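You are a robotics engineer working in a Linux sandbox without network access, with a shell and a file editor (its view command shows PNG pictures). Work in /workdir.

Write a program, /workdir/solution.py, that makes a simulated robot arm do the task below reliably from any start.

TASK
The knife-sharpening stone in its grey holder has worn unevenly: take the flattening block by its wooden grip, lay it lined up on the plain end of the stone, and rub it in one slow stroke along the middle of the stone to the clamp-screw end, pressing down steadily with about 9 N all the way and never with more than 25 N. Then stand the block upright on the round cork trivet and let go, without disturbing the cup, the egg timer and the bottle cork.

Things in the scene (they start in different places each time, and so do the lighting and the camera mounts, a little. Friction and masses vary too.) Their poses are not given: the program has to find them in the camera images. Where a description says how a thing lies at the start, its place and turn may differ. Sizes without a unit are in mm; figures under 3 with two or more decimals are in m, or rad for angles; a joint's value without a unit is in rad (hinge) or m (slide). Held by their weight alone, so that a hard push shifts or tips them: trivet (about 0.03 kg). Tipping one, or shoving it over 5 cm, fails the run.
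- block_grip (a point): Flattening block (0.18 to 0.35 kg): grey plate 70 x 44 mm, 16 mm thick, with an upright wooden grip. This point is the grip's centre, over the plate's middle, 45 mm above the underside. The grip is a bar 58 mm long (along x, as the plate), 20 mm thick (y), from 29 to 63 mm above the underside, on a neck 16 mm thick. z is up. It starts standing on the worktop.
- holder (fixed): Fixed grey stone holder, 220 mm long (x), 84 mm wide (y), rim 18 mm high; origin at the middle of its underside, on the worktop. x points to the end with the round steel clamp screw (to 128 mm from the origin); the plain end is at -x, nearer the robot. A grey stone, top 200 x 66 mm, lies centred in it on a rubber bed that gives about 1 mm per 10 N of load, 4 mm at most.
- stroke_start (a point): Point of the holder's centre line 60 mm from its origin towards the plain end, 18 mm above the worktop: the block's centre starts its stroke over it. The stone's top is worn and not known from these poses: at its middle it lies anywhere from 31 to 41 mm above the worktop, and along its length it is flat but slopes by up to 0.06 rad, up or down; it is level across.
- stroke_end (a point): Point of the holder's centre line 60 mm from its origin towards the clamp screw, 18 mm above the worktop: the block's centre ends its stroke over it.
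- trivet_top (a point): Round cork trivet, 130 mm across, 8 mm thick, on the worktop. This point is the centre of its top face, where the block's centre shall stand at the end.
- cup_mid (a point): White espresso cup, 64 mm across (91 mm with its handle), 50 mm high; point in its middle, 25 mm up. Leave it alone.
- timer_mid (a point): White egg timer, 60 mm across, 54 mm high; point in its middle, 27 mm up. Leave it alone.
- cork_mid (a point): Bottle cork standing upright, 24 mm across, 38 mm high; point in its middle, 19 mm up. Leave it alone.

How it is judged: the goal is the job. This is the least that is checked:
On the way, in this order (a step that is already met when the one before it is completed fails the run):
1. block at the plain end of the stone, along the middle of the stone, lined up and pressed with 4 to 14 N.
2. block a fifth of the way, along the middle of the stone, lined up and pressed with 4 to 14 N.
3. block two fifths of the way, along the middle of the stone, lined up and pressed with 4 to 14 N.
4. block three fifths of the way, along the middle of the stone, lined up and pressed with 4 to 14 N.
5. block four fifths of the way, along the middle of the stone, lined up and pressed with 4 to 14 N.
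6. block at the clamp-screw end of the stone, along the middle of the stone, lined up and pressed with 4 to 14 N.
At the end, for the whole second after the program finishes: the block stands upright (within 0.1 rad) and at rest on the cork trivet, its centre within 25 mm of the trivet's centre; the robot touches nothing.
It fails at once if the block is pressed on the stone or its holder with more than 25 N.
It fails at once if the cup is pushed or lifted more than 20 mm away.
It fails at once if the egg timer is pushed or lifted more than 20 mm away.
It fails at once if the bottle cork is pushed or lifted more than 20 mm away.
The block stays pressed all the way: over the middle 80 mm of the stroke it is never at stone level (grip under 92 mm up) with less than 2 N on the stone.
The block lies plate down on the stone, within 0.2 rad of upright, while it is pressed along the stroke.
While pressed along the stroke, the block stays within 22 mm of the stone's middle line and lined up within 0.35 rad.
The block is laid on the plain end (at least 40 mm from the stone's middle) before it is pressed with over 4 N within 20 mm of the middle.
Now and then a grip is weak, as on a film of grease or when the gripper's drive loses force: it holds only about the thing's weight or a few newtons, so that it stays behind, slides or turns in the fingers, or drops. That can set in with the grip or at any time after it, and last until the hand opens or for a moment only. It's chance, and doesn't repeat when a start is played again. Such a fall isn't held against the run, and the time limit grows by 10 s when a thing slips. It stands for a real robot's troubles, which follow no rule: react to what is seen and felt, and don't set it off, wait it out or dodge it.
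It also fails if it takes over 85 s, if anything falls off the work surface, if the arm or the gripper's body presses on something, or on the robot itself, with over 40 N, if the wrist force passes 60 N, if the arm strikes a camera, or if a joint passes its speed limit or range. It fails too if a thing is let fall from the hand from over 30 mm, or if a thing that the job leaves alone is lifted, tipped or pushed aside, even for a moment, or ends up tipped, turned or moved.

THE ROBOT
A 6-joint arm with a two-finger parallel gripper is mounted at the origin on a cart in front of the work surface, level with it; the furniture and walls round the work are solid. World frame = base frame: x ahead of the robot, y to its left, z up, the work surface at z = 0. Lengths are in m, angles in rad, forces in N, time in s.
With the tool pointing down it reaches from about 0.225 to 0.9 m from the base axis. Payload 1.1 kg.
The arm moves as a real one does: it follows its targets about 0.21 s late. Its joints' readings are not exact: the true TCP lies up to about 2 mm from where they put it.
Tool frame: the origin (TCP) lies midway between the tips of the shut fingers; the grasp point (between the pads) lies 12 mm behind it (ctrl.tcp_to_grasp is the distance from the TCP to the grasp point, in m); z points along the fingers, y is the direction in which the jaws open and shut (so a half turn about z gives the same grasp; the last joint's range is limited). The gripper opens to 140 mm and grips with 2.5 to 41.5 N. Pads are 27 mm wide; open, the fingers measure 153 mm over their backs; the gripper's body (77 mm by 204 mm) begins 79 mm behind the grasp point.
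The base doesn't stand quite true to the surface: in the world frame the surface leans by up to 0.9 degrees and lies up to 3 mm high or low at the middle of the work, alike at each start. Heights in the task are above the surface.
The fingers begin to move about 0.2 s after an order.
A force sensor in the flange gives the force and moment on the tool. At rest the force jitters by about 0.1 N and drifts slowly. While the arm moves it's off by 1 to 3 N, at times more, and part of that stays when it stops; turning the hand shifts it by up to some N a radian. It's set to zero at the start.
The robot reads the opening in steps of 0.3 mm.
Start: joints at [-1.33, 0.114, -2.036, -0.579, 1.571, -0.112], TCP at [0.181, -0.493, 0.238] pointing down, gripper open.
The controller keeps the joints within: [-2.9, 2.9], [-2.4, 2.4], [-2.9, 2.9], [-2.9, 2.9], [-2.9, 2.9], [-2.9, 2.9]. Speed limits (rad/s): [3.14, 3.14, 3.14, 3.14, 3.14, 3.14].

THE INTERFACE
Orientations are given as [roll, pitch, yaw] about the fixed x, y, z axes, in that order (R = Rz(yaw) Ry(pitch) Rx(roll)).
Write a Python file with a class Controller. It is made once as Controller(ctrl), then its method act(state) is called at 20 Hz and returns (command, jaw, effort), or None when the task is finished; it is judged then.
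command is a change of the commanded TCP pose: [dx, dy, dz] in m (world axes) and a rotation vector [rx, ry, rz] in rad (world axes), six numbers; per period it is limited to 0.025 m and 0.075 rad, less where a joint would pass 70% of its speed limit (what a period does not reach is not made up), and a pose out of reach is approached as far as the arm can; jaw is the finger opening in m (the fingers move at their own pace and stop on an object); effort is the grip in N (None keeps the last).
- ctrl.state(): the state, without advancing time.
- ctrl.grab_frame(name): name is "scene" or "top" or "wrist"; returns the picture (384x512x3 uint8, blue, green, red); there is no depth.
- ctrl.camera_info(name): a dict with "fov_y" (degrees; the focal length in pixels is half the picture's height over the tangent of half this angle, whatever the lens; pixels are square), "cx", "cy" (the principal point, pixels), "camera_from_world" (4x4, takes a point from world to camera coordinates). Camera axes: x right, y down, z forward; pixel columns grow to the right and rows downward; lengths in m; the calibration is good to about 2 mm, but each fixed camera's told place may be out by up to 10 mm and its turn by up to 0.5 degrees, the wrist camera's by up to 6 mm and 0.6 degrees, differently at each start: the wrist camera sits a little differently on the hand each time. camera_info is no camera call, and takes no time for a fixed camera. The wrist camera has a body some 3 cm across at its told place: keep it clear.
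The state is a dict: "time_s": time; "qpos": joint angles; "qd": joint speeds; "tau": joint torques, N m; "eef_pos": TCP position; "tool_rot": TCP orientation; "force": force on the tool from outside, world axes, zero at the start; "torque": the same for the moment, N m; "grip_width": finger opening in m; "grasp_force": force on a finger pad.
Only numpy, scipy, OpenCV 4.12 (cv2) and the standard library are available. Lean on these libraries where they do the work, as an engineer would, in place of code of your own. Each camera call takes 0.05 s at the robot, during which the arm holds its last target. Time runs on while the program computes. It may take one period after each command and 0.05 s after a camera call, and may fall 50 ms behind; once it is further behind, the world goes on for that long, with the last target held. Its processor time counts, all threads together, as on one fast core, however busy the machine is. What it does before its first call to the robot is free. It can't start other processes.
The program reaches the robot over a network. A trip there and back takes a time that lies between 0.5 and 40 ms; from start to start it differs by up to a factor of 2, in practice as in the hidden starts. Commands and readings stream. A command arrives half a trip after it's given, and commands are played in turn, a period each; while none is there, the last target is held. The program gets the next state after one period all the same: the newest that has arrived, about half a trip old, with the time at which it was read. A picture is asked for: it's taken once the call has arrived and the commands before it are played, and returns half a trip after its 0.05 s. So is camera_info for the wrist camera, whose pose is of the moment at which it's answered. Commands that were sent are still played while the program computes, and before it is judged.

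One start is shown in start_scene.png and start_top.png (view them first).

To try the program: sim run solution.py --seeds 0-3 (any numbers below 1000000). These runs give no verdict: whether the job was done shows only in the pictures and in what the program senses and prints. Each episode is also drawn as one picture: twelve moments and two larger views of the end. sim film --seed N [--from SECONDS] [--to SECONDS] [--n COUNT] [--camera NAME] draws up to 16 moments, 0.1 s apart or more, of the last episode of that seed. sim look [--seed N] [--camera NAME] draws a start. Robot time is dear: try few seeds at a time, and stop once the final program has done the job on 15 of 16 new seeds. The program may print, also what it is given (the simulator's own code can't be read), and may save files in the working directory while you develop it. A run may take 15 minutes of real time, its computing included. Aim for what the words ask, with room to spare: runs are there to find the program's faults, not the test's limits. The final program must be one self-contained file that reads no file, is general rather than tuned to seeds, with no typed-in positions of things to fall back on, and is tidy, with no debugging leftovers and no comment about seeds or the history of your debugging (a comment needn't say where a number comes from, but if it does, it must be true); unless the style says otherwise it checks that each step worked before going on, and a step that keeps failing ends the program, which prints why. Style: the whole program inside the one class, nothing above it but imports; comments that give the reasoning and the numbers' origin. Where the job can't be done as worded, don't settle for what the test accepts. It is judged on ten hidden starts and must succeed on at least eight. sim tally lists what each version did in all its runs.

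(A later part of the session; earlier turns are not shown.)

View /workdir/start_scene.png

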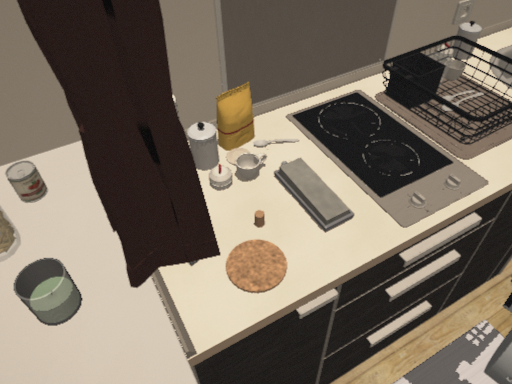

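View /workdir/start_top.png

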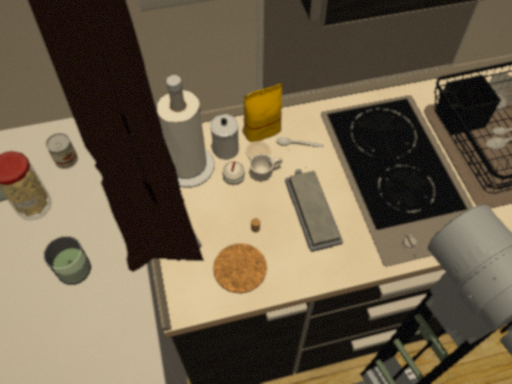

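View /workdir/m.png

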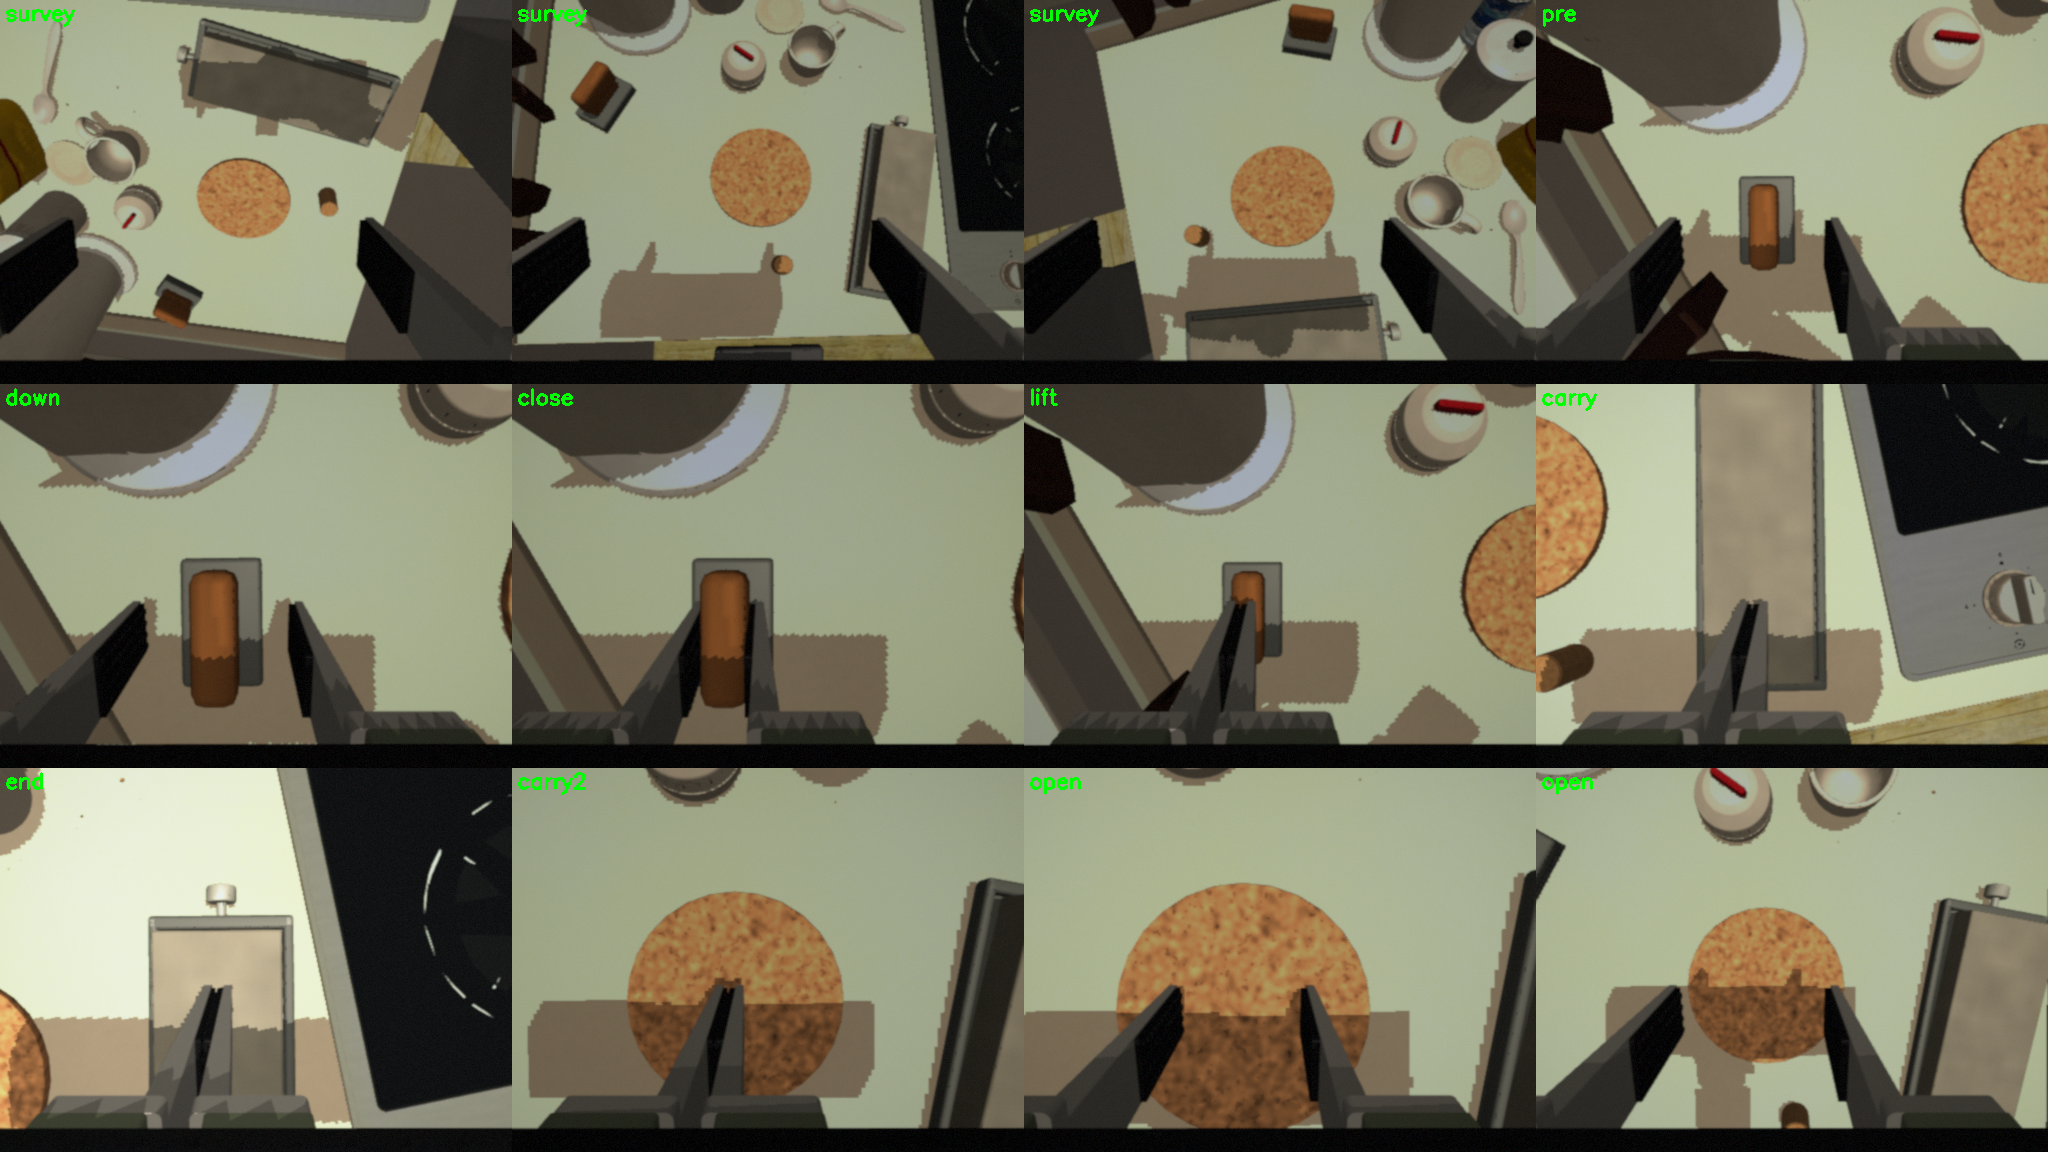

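```bash
cd /workdir; python3 - <<'E'
import pickle,numpy as np
np.set_printoptions(precision=2,suppress=True,linewidth=200)
log,pics,M,info,est=pickle.load(open('d/r0.pk','rb'))
for tag,st,T in log:
    if (np.linalg.norm(st['force'])>5 and tag not in('land','stroke','end','open')) or np.linalg.norm(st['force'])>14 or 13.4<st['time_s']<14: print(tag,'%.2f'%st['time_s'],st['eef_pos']*1000,st['tool_rot'],st['force'],st['torque'],st['grip_width'],st['grasp_force'])
E
python3 show.py d/r0.pk 10 stroke
```

```text
close 13.43 [658.18 262.11  25.19] [ 3.13 -0.23 -0.51] [-0.11 -0.22  0.59] [0.11 0.11 0.01] 0.062602 0.0
close 13.48 [658.19 262.13  25.2 ] [ 3.13 -0.23 -0.51] [-0.52  0.01  0.33] [0.11 0.12 0.01] 0.053184 0.0
close 13.53 [658.21 262.12  25.2 ] [ 3.13 -0.23 -0.51] [-0.13 -0.24  0.44] [0.11 0.12 0.01] 0.042935 0.0
close 13.58 [658.22 262.11  25.19] [ 3.13 -0.23 -0.51] [-0.35 -0.02  0.21] [0.11 0.1  0.01] 0.032132 0.0
close 13.63 [658.2  262.03  25.18] [ 3.13 -0.23 -0.51] [-4.36 -0.47  3.83] [-0.42  0.9  -0.15] 0.021329 2.9902444034814835
close 13.68 [658.28 262.16  25.2 ] [ 3.13 -0.23 -0.51] [-1.21  0.23  0.6 ] [ 0.13  0.23 -0.01] 0.019944 41.4839905500412
close 13.73 [658.27 262.16  25.18] [ 3.13 -0.23 -0.51] [-0.63  0.24 -0.09] [0.11 0.15 0.  ] 0.019944 41.4836311340332
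close 13.78 [658.27 262.16  25.19] [ 3.13 -0.23 -0.51] [-0.54 -0.04  0.24] [0.1  0.15 0.01] 0.019944 41.48370623588562
close 13.83 [658.28 262.16  25.19] [ 3.13 -0.23 -0.51] [-0.21 -0.05  0.31] [0.1  0.12 0.01] 0.019944 41.49506986141205
close 13.88 [658.27 262.16  25.18] [ 3.13 -0.23 -0.51] [-0.04  0.    0.21] [0.14 0.1  0.02] 0.019944 22.70272672176361
close 13.93 [658.27 262.16  25.18] [ 3.13 -0.23 -0.51] [0.23 0.12 0.33] [0.14 0.1  0.03] 0.019944 21.146112978458405
close 13.98 [658.27 262.18  25.19] [ 3.13 -0.23 -0.51] [-0.02 -0.01  0.36] [0.13 0.09 0.03] 0.019944 20.969817638397217
stroke 38.83 [452.99 -93.51  37.66] [ 3.13 -0.27 -0.19] [-8.62  1.66 10.93] [ 0.5   1.56 -0.01] 0.000554 5.51959293165055
stroke 38.88 [453.04 -93.53  37.56] [ 3.13 -0.27 -0.19] [-10.28   2.12  13.6 ] [0.64 1.81 0.  ] 0.000554 6.789519189933344
stroke 38.93 [453.11 -93.54  37.47] [ 3.13 -0.27 -0.19] [-12.27   2.79  16.44] [0.75 2.09 0.02] 0.000554 8.150033856964
stroke 38.98 [453.15 -93.55  37.37] [ 3.13 -0.27 -0.19] [-14.08   3.5   19.01] [0.88 2.37 0.04] 0.000554 9.6281886246652
stroke 39.03 [453.21 -93.56  37.29] [ 3.13 -0.27 -0.19] [-15.82   4.14  21.21] [0.97 2.65 0.03] 0.000554 10.765076020543347
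stroke 39.08 [453.26 -93.56  37.25] [ 3.13 -0.27 -0.19] [-17.3    3.89  22.3 ] [0.95 2.93 0.01] 0.000554 11.45560559729347
stroke 39.13 [453.3  -93.56  37.2 ] [ 3.13 -0.27 -0.19] [-19.01   4.68  23.37] [0.99 3.16 0.01] 0.000554 12.030821085936623
stroke 39.18 [453.34 -93.58  37.17] [ 3.13 -0.27 -0.19] [-19.96   4.83  24.41] [1.02 3.39 0.02] 0.000554 12.51232281094417
stroke 39.23 [453.38 -93.57  37.13] [ 3.13 -0.27 -0.19] [-21.18   4.96  25.  ] [1.05 3.63 0.  ] 0.000554 12.932508740850608
stroke 39.28 [453.41 -93.58  37.1 ] [ 3.13 -0.27 -0.19] [-22.61   4.99  26.07] [ 1.08  3.85 -0.  ] 0.000554 13.312007691056351
stroke 39.33 [453.47 -93.6   37.08] [ 3.13 -0.27 -0.19] [-23.39   4.92  26.62] [ 1.1   4.03 -0.02] 0.000554 13.595501791787683
stroke 39.38 [453.51 -93.6   37.05] [ 3.13 -0.27 -0.19] [-24.88   5.18  27.  ] [ 1.13  4.3  -0.01] 0.000554 14.043433739861939
stroke 39.43 [453.54 -93.6   37.01] [ 3.13 -0.27 -0.19] [-26.19   5.82  27.78] [ 1.16  4.52 -0.02] 0.000554 14.380811872542836
stroke 39.48 [453.57 -93.6   36.97] [ 3.13 -0.26 -0.19] [-27.13   5.58  28.39] [ 1.19  4.73 -0.03] 0.000554 14.722021510242485
stroke 39.53 [453.6  -93.62  36.94] [ 3.13 -0.26 -0.19] [-28.73   6.25  28.93] [ 1.21  4.96 -0.04] 0.000554 15.100271323753987
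stroke 39.58 [453.64 -93.61  36.91] [ 3.13 -0.26 -0.19] [-29.41   6.07  29.13] [ 1.23  5.18 -0.04] 0.000554 15.403446240525227
stroke 39.63 [453.67 -93.62  36.88] [ 3.13 -0.26 -0.19] [-30.7    6.33  30.38] [ 1.26  5.41 -0.04] 0.000554 15.814196984865703
stroke 39.68 [453.73 -93.62  36.86] [ 3.13 -0.26 -0.19] [-32.03   6.51  31.08] [ 1.29  5.63 -0.06] 0.000554 16.15620005177334
stroke 39.73 [453.76 -93.63  36.83] [ 3.13 -0.26 -0.19] [-33.3    6.73  31.61] [ 1.31  5.84 -0.07] 0.000554 16.50630436866777
stroke 39.78 [453.79 -93.63  36.79] [ 3.13 -0.26 -0.19] [-34.54   6.92  31.78] [ 1.32  6.08 -0.06] 0.000554 16.900140729459558
stroke 39.83 [453.84 -93.65  36.77] [ 3.13 -0.26 -0.19] [-35.42   7.15  32.63] [ 1.36  6.29 -0.07] 0.000554 17.208130767222034
stroke 39.88 [453.87 -93.65  36.73] [ 3.13 -0.26 -0.19] [-36.96   6.87  33.11] [ 1.39  6.53 -0.08] 0.000554 17.640160606562105
stroke 39.93 [453.9  -93.65  36.7 ] [ 3.13 -0.26 -0.19] [-38.23   7.55  34.03] [ 1.42  6.75 -0.08] 0.000554 17.996126957354193
stroke 39.98 [453.93 -93.66  36.67] [ 3.13 -0.25 -0.19] [-39.53   7.58  34.69] [ 1.45  6.97 -0.09] 0.000554 18.389274380125187
stroke 40.03 [454.18 -93.7   36.69] [ 3.13 -0.25 -0.19] [-39.75   7.41  33.95] [ 1.47  7.13 -0.09] 0.000554 18.177916203035096
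stroke 40.08 [454.2  -93.71  36.64] [ 3.13 -0.25 -0.19] [-41.     7.78  35.19] [ 1.51  7.33 -0.1 ] 0.000554 18.79849610593169
stroke 40.13 [454.22 -93.7   36.61] [ 3.13 -0.25 -0.19] [-42.31   7.92  36.06] [ 1.51  7.55 -0.09] 0.000554 19.12917564268014
stroke 40.18 [454.28 -93.71  36.58] [ 3.13 -0.25 -0.19] [-43.62   8.26  36.99] [ 1.56  7.77 -0.1 ] 0.000554 19.535820626508666
stroke 40.23 [454.33 -93.72  36.57] [ 3.13 -0.25 -0.19] [-43.63   8.13  36.6 ] [ 1.5   7.65 -0.11] 0.000554 19.43315839521574
stroke 40.28 [455.73 -93.99  37.07] [ 3.13 -0.25 -0.19] [-27.15   4.22  20.78] [ 0.88  4.65 -0.08] 0.000554 11.899525294538762
stroke 42.03 [482.87 -99.22  40.12] [ 3.13 -0.27 -0.19] [-10.82   1.22   8.93] [ 0.4   1.94 -0.02] 0.000554 4.933296389936004
stroke 42.08 [483.28 -99.29  40.12] [ 3.13 -0.27 -0.19] [-11.45   1.38   9.29] [ 0.42  1.98 -0.02] 0.000554 5.06716557785694
stroke 42.13 [483.7  -99.36  40.12] [ 3.13 -0.27 -0.19] [-11.49   1.57   9.53] [ 0.42  2.03 -0.  ] 0.000554 5.171977260197309
stroke 42.18 [484.13 -99.46  40.14] [ 3.13 -0.27 -0.19] [-11.62   1.73   9.82] [ 0.42  2.06 -0.01] 0.000554 5.252744282988715
stroke 42.23 [484.59 -99.53  40.15] [ 3.13 -0.27 -0.19] [-11.93   1.53  10.01] [ 0.43  2.06 -0.01] 0.000554 5.313663142860605
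stroke 42.28 [485.03 -99.61  40.16] [ 3.13 -0.27 -0.19] [-11.87   1.46  10.26] [ 0.46  2.1  -0.04] 0.000554 5.358270401429763
stroke 42.33 [485.51 -99.7   40.19] [ 3.13 -0.27 -0.19] [-12.04   1.46  10.68] [ 0.45  2.1  -0.02] 0.000554 5.386894569219294
stroke 42.38 [485.98 -99.79  40.22] [ 3.13 -0.27 -0.19] [-11.69   1.82  11.06] [ 0.46  2.12 -0.02] 0.000554 5.398055785535689
stroke 42.43 [486.49 -99.9   40.28] [ 3.13 -0.27 -0.19] [-11.8    1.74  10.62] [ 0.45  2.1  -0.02] 0.000554 5.392350424754113
stroke 42.48 [486.99 -99.99  40.33] [ 3.13 -0.27 -0.19] [-11.75   1.44  10.3 ] [ 0.46  2.1  -0.02] 0.000554 5.376122474026488
stroke 42.53 [ 487.48 -100.08   40.37] [ 3.13 -0.27 -0.19] [-12.09   1.5   10.06] [ 0.45  2.08 -0.02] 0.000554 5.356684516755195
stroke 42.58 [ 487.98 -100.17   40.41] [ 3.13 -0.27 -0.19] [-11.8    1.45  10.22] [ 0.46  2.08 -0.02] 0.000554 5.335503514288575
stroke 42.63 [ 488.48 -100.26   40.46] [ 3.13 -0.27 -0.19] [-11.66   1.2    9.95] [ 0.46  2.07 -0.03] 0.000554 5.309195812806138
stroke 42.68 [ 488.99 -100.36   40.51] [ 3.13 -0.27 -0.19] [-10.95   1.37   9.92] [ 0.46  2.07 -0.03] 0.000554 5.271909943221544
stroke 42.73 [ 489.52 -100.46   40.57] [ 3.13 -0.27 -0.19] [-11.29   1.04  10.03] [ 0.44  2.04 -0.03] 0.000554 5.220489953317156
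stroke 42.78 [ 490.04 -100.56   40.64] [ 3.13 -0.27 -0.19] [-11.43   1.42   9.92] [ 0.44  2.01 -0.01] 0.000554 5.151199480915238
stroke 42.83 [ 490.57 -100.66   40.71] [ 3.13 -0.27 -0.19] [-10.58   1.36   9.54] [ 0.43  1.99 -0.02] 0.000554 5.059987156309944
stroke 43.63 [ 498.62 -102.23   41.33] [ 3.13 -0.27 -0.19] [-10.64   1.54   9.91] [ 0.44  1.94 -0.02] 0.000554 4.940106729591207
stroke 43.68 [ 499.12 -102.33   41.37] [ 3.13 -0.27 -0.19] [-10.32   1.77   9.52] [ 0.43  1.95 -0.04] 0.000554 4.940951353128185
stroke 43.73 [ 499.6  -102.43   41.4 ] [ 3.13 -0.27 -0.19] [-10.45   1.43  10.  ] [ 0.45  1.93 -0.03] 0.000554 4.9368084757406905
stroke 43.78 [ 500.1  -102.53   41.44] [ 3.13 -0.27 -0.19] [-10.5    1.71   9.11] [ 0.45  1.94 -0.03] 0.000554 4.922568843794579
stroke 43.83 [ 500.6  -102.61   41.48] [ 3.13 -0.27 -0.19] [-10.44   1.17   9.44] [ 0.43  1.92 -0.02] 0.000554 4.892292204585829
stroke 38.93 [453.11 -93.54  37.47] [-3.84  0.98 -0.41] [-12.27   2.79  16.44] [0.75 2.09 0.02] 0.6 8.2
stroke 39.43 [453.54 -93.6   37.01] [-8.23  1.84 -2.58] [-26.19   5.82  27.78] [ 1.16  4.52 -0.02] 0.6 14.4
stroke 39.93 [453.9  -93.65  36.7 ] [-12.7    2.72  -4.65] [-38.23   7.55  34.03] [ 1.42  6.75 -0.08] 0.6 18.0
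stroke 40.43 [469.35 -97.54  42.13] [-2.1  -0.25 -0.52] [ 0.75 -1.03  0.18] [ 0.08  0.14 -0.01] 0.6 0.0
stroke 40.93 [474.28 -97.56  42.33] [-2.12  0.71  0.52] [-0.82 -0.28 -0.2 ] [0.06 0.17 0.01] 0.6 0.0
stroke 41.43 [478.76 -98.47  41.2 ] [-2.6   0.78  0.21] [-2.19  0.15  2.15] [ 0.15  0.6  -0.03] 0.6 1.1
stroke 41.93 [482.13 -99.07  40.2 ] [-4.15  1.13 -0.68] [-9.63  0.99  8.67] [ 0.4   1.82 -0.03] 0.6 4.6
stroke 42.43 [486.49 -99.9   40.28] [-4.68  1.26 -1.02] [-11.8    1.74  10.62] [ 0.45  2.1  -0.02] 0.6 5.4
stroke 42.93 [ 491.69 -100.88   40.86] [-4.38  1.22 -0.89] [-10.32   1.     8.72] [ 0.42  1.9  -0.03] 0.6 4.8
stroke 43.43 [ 496.72 -101.86   41.23] [-4.25  1.2  -0.78] [-10.38   1.02   9.11] [ 0.43  1.9  -0.03] 0.6 4.8
stroke 43.93 [ 501.65 -102.83   41.59] [-4.22  1.17 -0.8 ] [-10.33   1.31   8.79] [ 0.42  1.88 -0.01] 0.6 4.8
stroke 44.43 [ 506.73 -103.82   41.97] [-4.03  1.14 -0.68] [-9.82  0.58  8.68] [ 0.44  1.8  -0.02] 0.6 4.6
stroke 44.93 [ 511.69 -104.79   42.29] [-3.97  1.12 -0.66] [-9.29  1.53  8.47] [ 0.38  1.77 -0.02] 0.6 4.5
stroke 45.43 [ 516.66 -105.75   42.57] [-3.91  1.11 -0.63] [-9.58  1.04  9.04] [ 0.41  1.75 -0.01] 0.6 4.5
stroke 45.93 [ 521.7  -106.75   42.88] [-3.77  1.07 -0.57] [-8.7   1.19  8.34] [ 0.41  1.68 -0.03] 0.6 4.3
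stroke 46.43 [ 526.66 -107.71   43.14] [-3.71  1.06 -0.54] [-9.12  1.42  8.18] [ 0.38  1.66 -0.03] 0.6 4.2
stroke 46.93 [ 531.68 -108.69   43.4 ] [-3.59  1.04 -0.48] [-8.63  1.62  8.1 ] [ 0.36  1.6  -0.01] 0.6 4.1
stroke 47.43 [ 536.61 -109.67   43.6 ] [-3.57  1.01 -0.44] [-9.14  1.44  8.48] [ 0.37  1.59 -0.01] 0.6 4.1
stroke 47.93 [ 541.58 -110.63   43.81] [-3.5   1.   -0.44] [-8.79  0.84  7.86] [ 0.37  1.54 -0.01] 0.6 4.0
stroke 48.43 [ 546.58 -111.62   44.03] [-3.41  0.97 -0.38] [-7.74  1.15  7.76] [ 0.35  1.53 -0.03] 0.6 3.9
stroke 48.93 [ 551.55 -112.58   44.21] [-3.35  0.96 -0.34] [-8.24  1.3   7.61] [ 0.34  1.47 -0.  ] 0.6 3.8
stroke 49.43 [ 556.5  -113.55   44.36] [-3.31  0.95 -0.31] [-7.39  1.42  7.55] [ 0.32  1.49 -0.03] 0.6 3.7
stroke 49.93 [ 561.45 -114.52   44.5 ] [-3.27  0.93 -0.28] [-7.96  0.82  7.73] [ 0.35  1.47 -0.02] 0.6 3.7
stroke 50.43 [ 566.41 -115.5    44.63] [-3.22  0.91 -0.22] [-7.6   1.06  7.43] [ 0.35  1.44 -0.02] 0.6 3.7
```

```bash
cd /workdir; cat > dist.py <<'E'
import pickle,cv2,numpy as np
from vt import Controller as C
np.set_printoptions(precision=4,suppress=True,linewidth=200)
sets=[]
for k in range(4):
    V,M=pickle.load(open(f'd/v{k}.pk','rb')); sets.append([(im,np.linalg.inv(np.array(i['camera_from_world']))@M,.14) for _,i,im,st in V])
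log,pics,M,info,est=pickle.load(open('d/r0.pk','rb')); sets.append([p[1:] for p in pics[:4]])
f=192/np.tan(np.radians(info['fov_y'])/2);K=np.array([[f,0,info['cx']],[0,f,info['cy']],[0,0,1]])
import vt
ls=vt.least_squares
def L(*a,**k):
    global last; last=ls(*a,**k); return last
vt.least_squares=L
for S in sets:
  for k1 in (-.08,-.06,-.04,-.02,0,.02,.04):
    c=C();c.mount=M;c.build_model()
    vs=[c.make_view(cv2.undistort(im,K,np.array([k1,0,0,0])),info,T,w) for im,T,w in S]
    for fn in (c.find_trivet,c.find_holder,c.find_block,c.fit_scene): q=fn(vs)
    print(k1,'%.4f'%(last.cost/len(last.fun)),*[f'{k}{c.est[k]}' for k in ('mount','table','holder','stone')])
  print()
E
OMP_NUM_THREADS=1 OPENBLAS_NUM_THREADS=1 python3 dist.py
```

```text
-0.08 0.0520 mount[ 0.0003  0.0029  0.0009 -0.0038  0.0063 -0.0014] table[-0.0002 -0.0205 -0.0016] holder[ 0.5535 -0.0891 -0.2778] stone[0.0344 0.0263]
-0.06 0.0438 mount[ 0.0001  0.0033  0.0025 -0.0031  0.0066 -0.0012] table[-0.0002 -0.0199 -0.0026] holder[ 0.5534 -0.0891 -0.2768] stone[0.0342 0.0236]
-0.04 0.0422 mount[-0.0002  0.0034  0.0043 -0.0029  0.0073 -0.001 ] table[-0.0002 -0.0185 -0.0032] holder[ 0.5536 -0.0892 -0.2754] stone[0.0343 0.0176]
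-0.02 0.0382 mount[-0.0006  0.0035  0.0057 -0.0028  0.0081  0.0001] table[-0.0003 -0.0181 -0.004 ] holder[ 0.5537 -0.0892 -0.2739] stone[0.0338 0.0076]
0 0.0443 mount[-0.0005  0.0037  0.0074 -0.0024  0.008  -0.0004] table[-0.0005 -0.0158 -0.0055] holder[ 0.5536 -0.0892 -0.2731] stone[0.0346 0.0134]
0.02 0.0490 mount[-0.0008  0.004   0.0087 -0.0018  0.0086 -0.0001] table[-0.0005 -0.0148 -0.0062] holder[ 0.5536 -0.0892 -0.2715] stone[0.0343 0.0121]
0.04 0.0561 mount[-0.0009  0.0043  0.0101 -0.0014  0.009  -0.0007] table[-0.0005 -0.0131 -0.0072] holder[ 0.5534 -0.0891 -0.2712] stone[0.0345 0.0135]

-0.08 0.0688 mount[-0.0023 -0.0006 -0.0062 -0.0009 -0.0023  0.0012] table[-0.0006 -0.0123 -0.0028] holder[ 0.5135 -0.1067 -0.1774] stone[0.0378 0.0173]
-0.06 0.0576 mount[-0.0025 -0.0006 -0.0053 -0.001  -0.0018 -0.    ] table[-0.0007 -0.0111 -0.0029] holder[ 0.5135 -0.1066 -0.1783] stone[0.0379 0.0232]
-0.04 0.0522 mount[-0.0026 -0.0006 -0.0039 -0.0011 -0.0015 -0.0021] table[-0.0005 -0.0118 -0.0046] holder[ 0.5132 -0.1066 -0.1814] stone[0.0378 0.0252]
-0.02 0.0537 mount[-0.0024 -0.0007 -0.0021 -0.0013 -0.0019 -0.0034] table[-0.0004 -0.0112 -0.005 ] holder[ 0.5131 -0.1068 -0.1838] stone[0.0378 0.0243]
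0 0.0568 mount[-0.0023 -0.0007 -0.0004 -0.0014 -0.0021 -0.0043] table[-0.0003 -0.0109 -0.0054] holder[ 0.513  -0.1068 -0.186 ] stone[0.0377 0.0248]
0.02 0.0708 mount[-0.0022 -0.0004  0.0015 -0.001  -0.0025 -0.0035] table[-0.0004 -0.0101 -0.006 ] holder[ 0.5131 -0.107  -0.1871] stone[0.0372 0.0216]
0.04 0.0888 mount[-0.0022 -0.0007  0.0034 -0.0016 -0.0024 -0.0052] table[-0.0004 -0.0106 -0.0064] holder[ 0.5128 -0.1072 -0.1893] stone[0.0377 0.025 ]

-0.08 0.0431 mount[-0.0022  0.0033 -0.0008  0.002   0.0012 -0.0004] table[-0.0006 -0.0123 -0.0009] holder[ 0.5524 -0.0705  0.2324] stone[ 0.0334 -0.0129]
-0.06 0.0356 mount[-0.0009  0.0032 -0.0001  0.0018 -0.0013 -0.0016] table[-0.0006 -0.0117 -0.0021] holder[ 0.5517 -0.0705  0.2309] stone[ 0.0336 -0.0174]
-0.04 0.0328 mount[-0.0005  0.003   0.0008  0.0014 -0.0019 -0.0015] table[-0.0005 -0.011  -0.003 ] holder[ 0.5517 -0.0703  0.2294] stone[ 0.0339 -0.0153]
-0.02 0.0375 mount[-0.0001  0.0031  0.0016  0.0015 -0.0027 -0.0014] table[-0.0006 -0.0101 -0.0027] holder[ 0.5517 -0.0702  0.2288] stone[0.0352 0.    ]
0 0.0373 mount[ 0.0001  0.0029  0.0026  0.001  -0.0031 -0.0014] table[-0.0005 -0.0096 -0.0031] holder[ 0.5517 -0.0701  0.2278] stone[ 0.0354 -0.0015]
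0.02 0.0419 mount[ 0.      0.0029  0.0034  0.001  -0.0029 -0.0013] table[-0.0005 -0.0091 -0.0024] holder[ 0.5519 -0.0699  0.2273] stone[0.0362 0.0082]
0.04 0.0473 mount[ 0.0004  0.0028  0.0041  0.0007 -0.0035 -0.0016] table[-0.0005 -0.0081 -0.0026] holder[ 0.5519 -0.0697  0.2263] stone[0.0368 0.0127]

-0.08 0.0635 mount[-0.0008  0.0032 -0.0037  0.0013 -0.0023 -0.0035] table[ 0.0003 -0.0114 -0.005 ] holder[ 0.5732 -0.1148  0.0213] stone[ 0.0305 -0.0242]
-0.06 0.0555 mount[-0.0009  0.0026 -0.0028 -0.0001 -0.0023 -0.0028] table[ 0.0002 -0.0125 -0.0056] holder[ 0.5726 -0.1148  0.024 ] stone[ 0.0304 -0.0174]
-0.04 0.0487 mount[-0.0008  0.0018 -0.0013 -0.0019 -0.0024 -0.002 ] table[-0.0002 -0.0128 -0.0058] holder[ 0.5727 -0.1149  0.0252] stone[ 0.0307 -0.0178]
-0.02 0.0469 mount[-0.0007  0.001   0.001  -0.0036 -0.0028 -0.0017] table[-0.0004 -0.0132 -0.0071] holder[ 0.5727 -0.1151  0.026 ] stone[ 0.0312 -0.0171]
0 0.0514 mount[-0.0005  0.0004  0.0024 -0.0049 -0.0032 -0.0013] table[-0.0007 -0.0136 -0.007 ] holder[ 0.5727 -0.1153  0.0273] stone[ 0.0318 -0.023 ]
0.02 0.0584 mount[-0.0005 -0.0001  0.0046 -0.0061 -0.0033 -0.0013] table[-0.0009 -0.0138 -0.0077] holder[ 0.5726 -0.1156  0.0278] stone[ 0.0318 -0.0196]
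0.04 0.0693 mount[-0.0007 -0.0006  0.0063 -0.007  -0.0028 -0.001 ] table[-0.0009 -0.0155 -0.0071] holder[ 0.5726 -0.1158  0.0285] stone[ 0.0316 -0.0182]

-0.08 0.0760 mount[-0.0012 -0.0013 -0.0046 -0.0035 -0.0042 -0.0078] table[-0.0004 -0.0174 -0.0005] holder[ 0.5128 -0.107  -0.1859] stone[0.0372 0.027 ]
-0.06 0.0659 mount[-0.0013 -0.0012 -0.004  -0.0034 -0.004  -0.0086] table[-0.0002 -0.0173 -0.0018] holder[ 0.5124 -0.1067 -0.1879] stone[0.0383 0.0367]
-0.04 0.0709 mount[ 0.0012  0.0008 -0.005   0.0011 -0.009  -0.014 ] table[ 0.0003 -0.0128 -0.005 ] holder[ 0.5118 -0.1056 -0.1922] stone[0.038  0.0477]
-0.02 0.0639 mount[ 0.0002  0.0008 -0.0038  0.0008 -0.0072 -0.0135] table[ 0.0003 -0.0123 -0.0052] holder[ 0.512  -0.1057 -0.1923] stone[0.0382 0.0457]
0 0.0644 mount[-0.0007  0.0007 -0.0025  0.0004 -0.0053 -0.013 ] table[ 0.0004 -0.0124 -0.0051] holder[ 0.5121 -0.1057 -0.1927] stone[0.0379 0.0464]
0.02 0.0702 mount[-0.0015  0.0006 -0.0012  0.     -0.0037 -0.0126] table[ 0.0004 -0.0119 -0.0046] holder[ 0.5121 -0.1058 -0.193 ] stone[0.0376 0.0452]
0.04 0.0798 mount[-0.0019  0.0003  0.0001 -0.0006 -0.0029 -0.0119] table[ 0.0003 -0.0121 -0.006 ] holder[ 0.5122 -0.1058 -0.1926] stone[0.0374 0.0448]
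```

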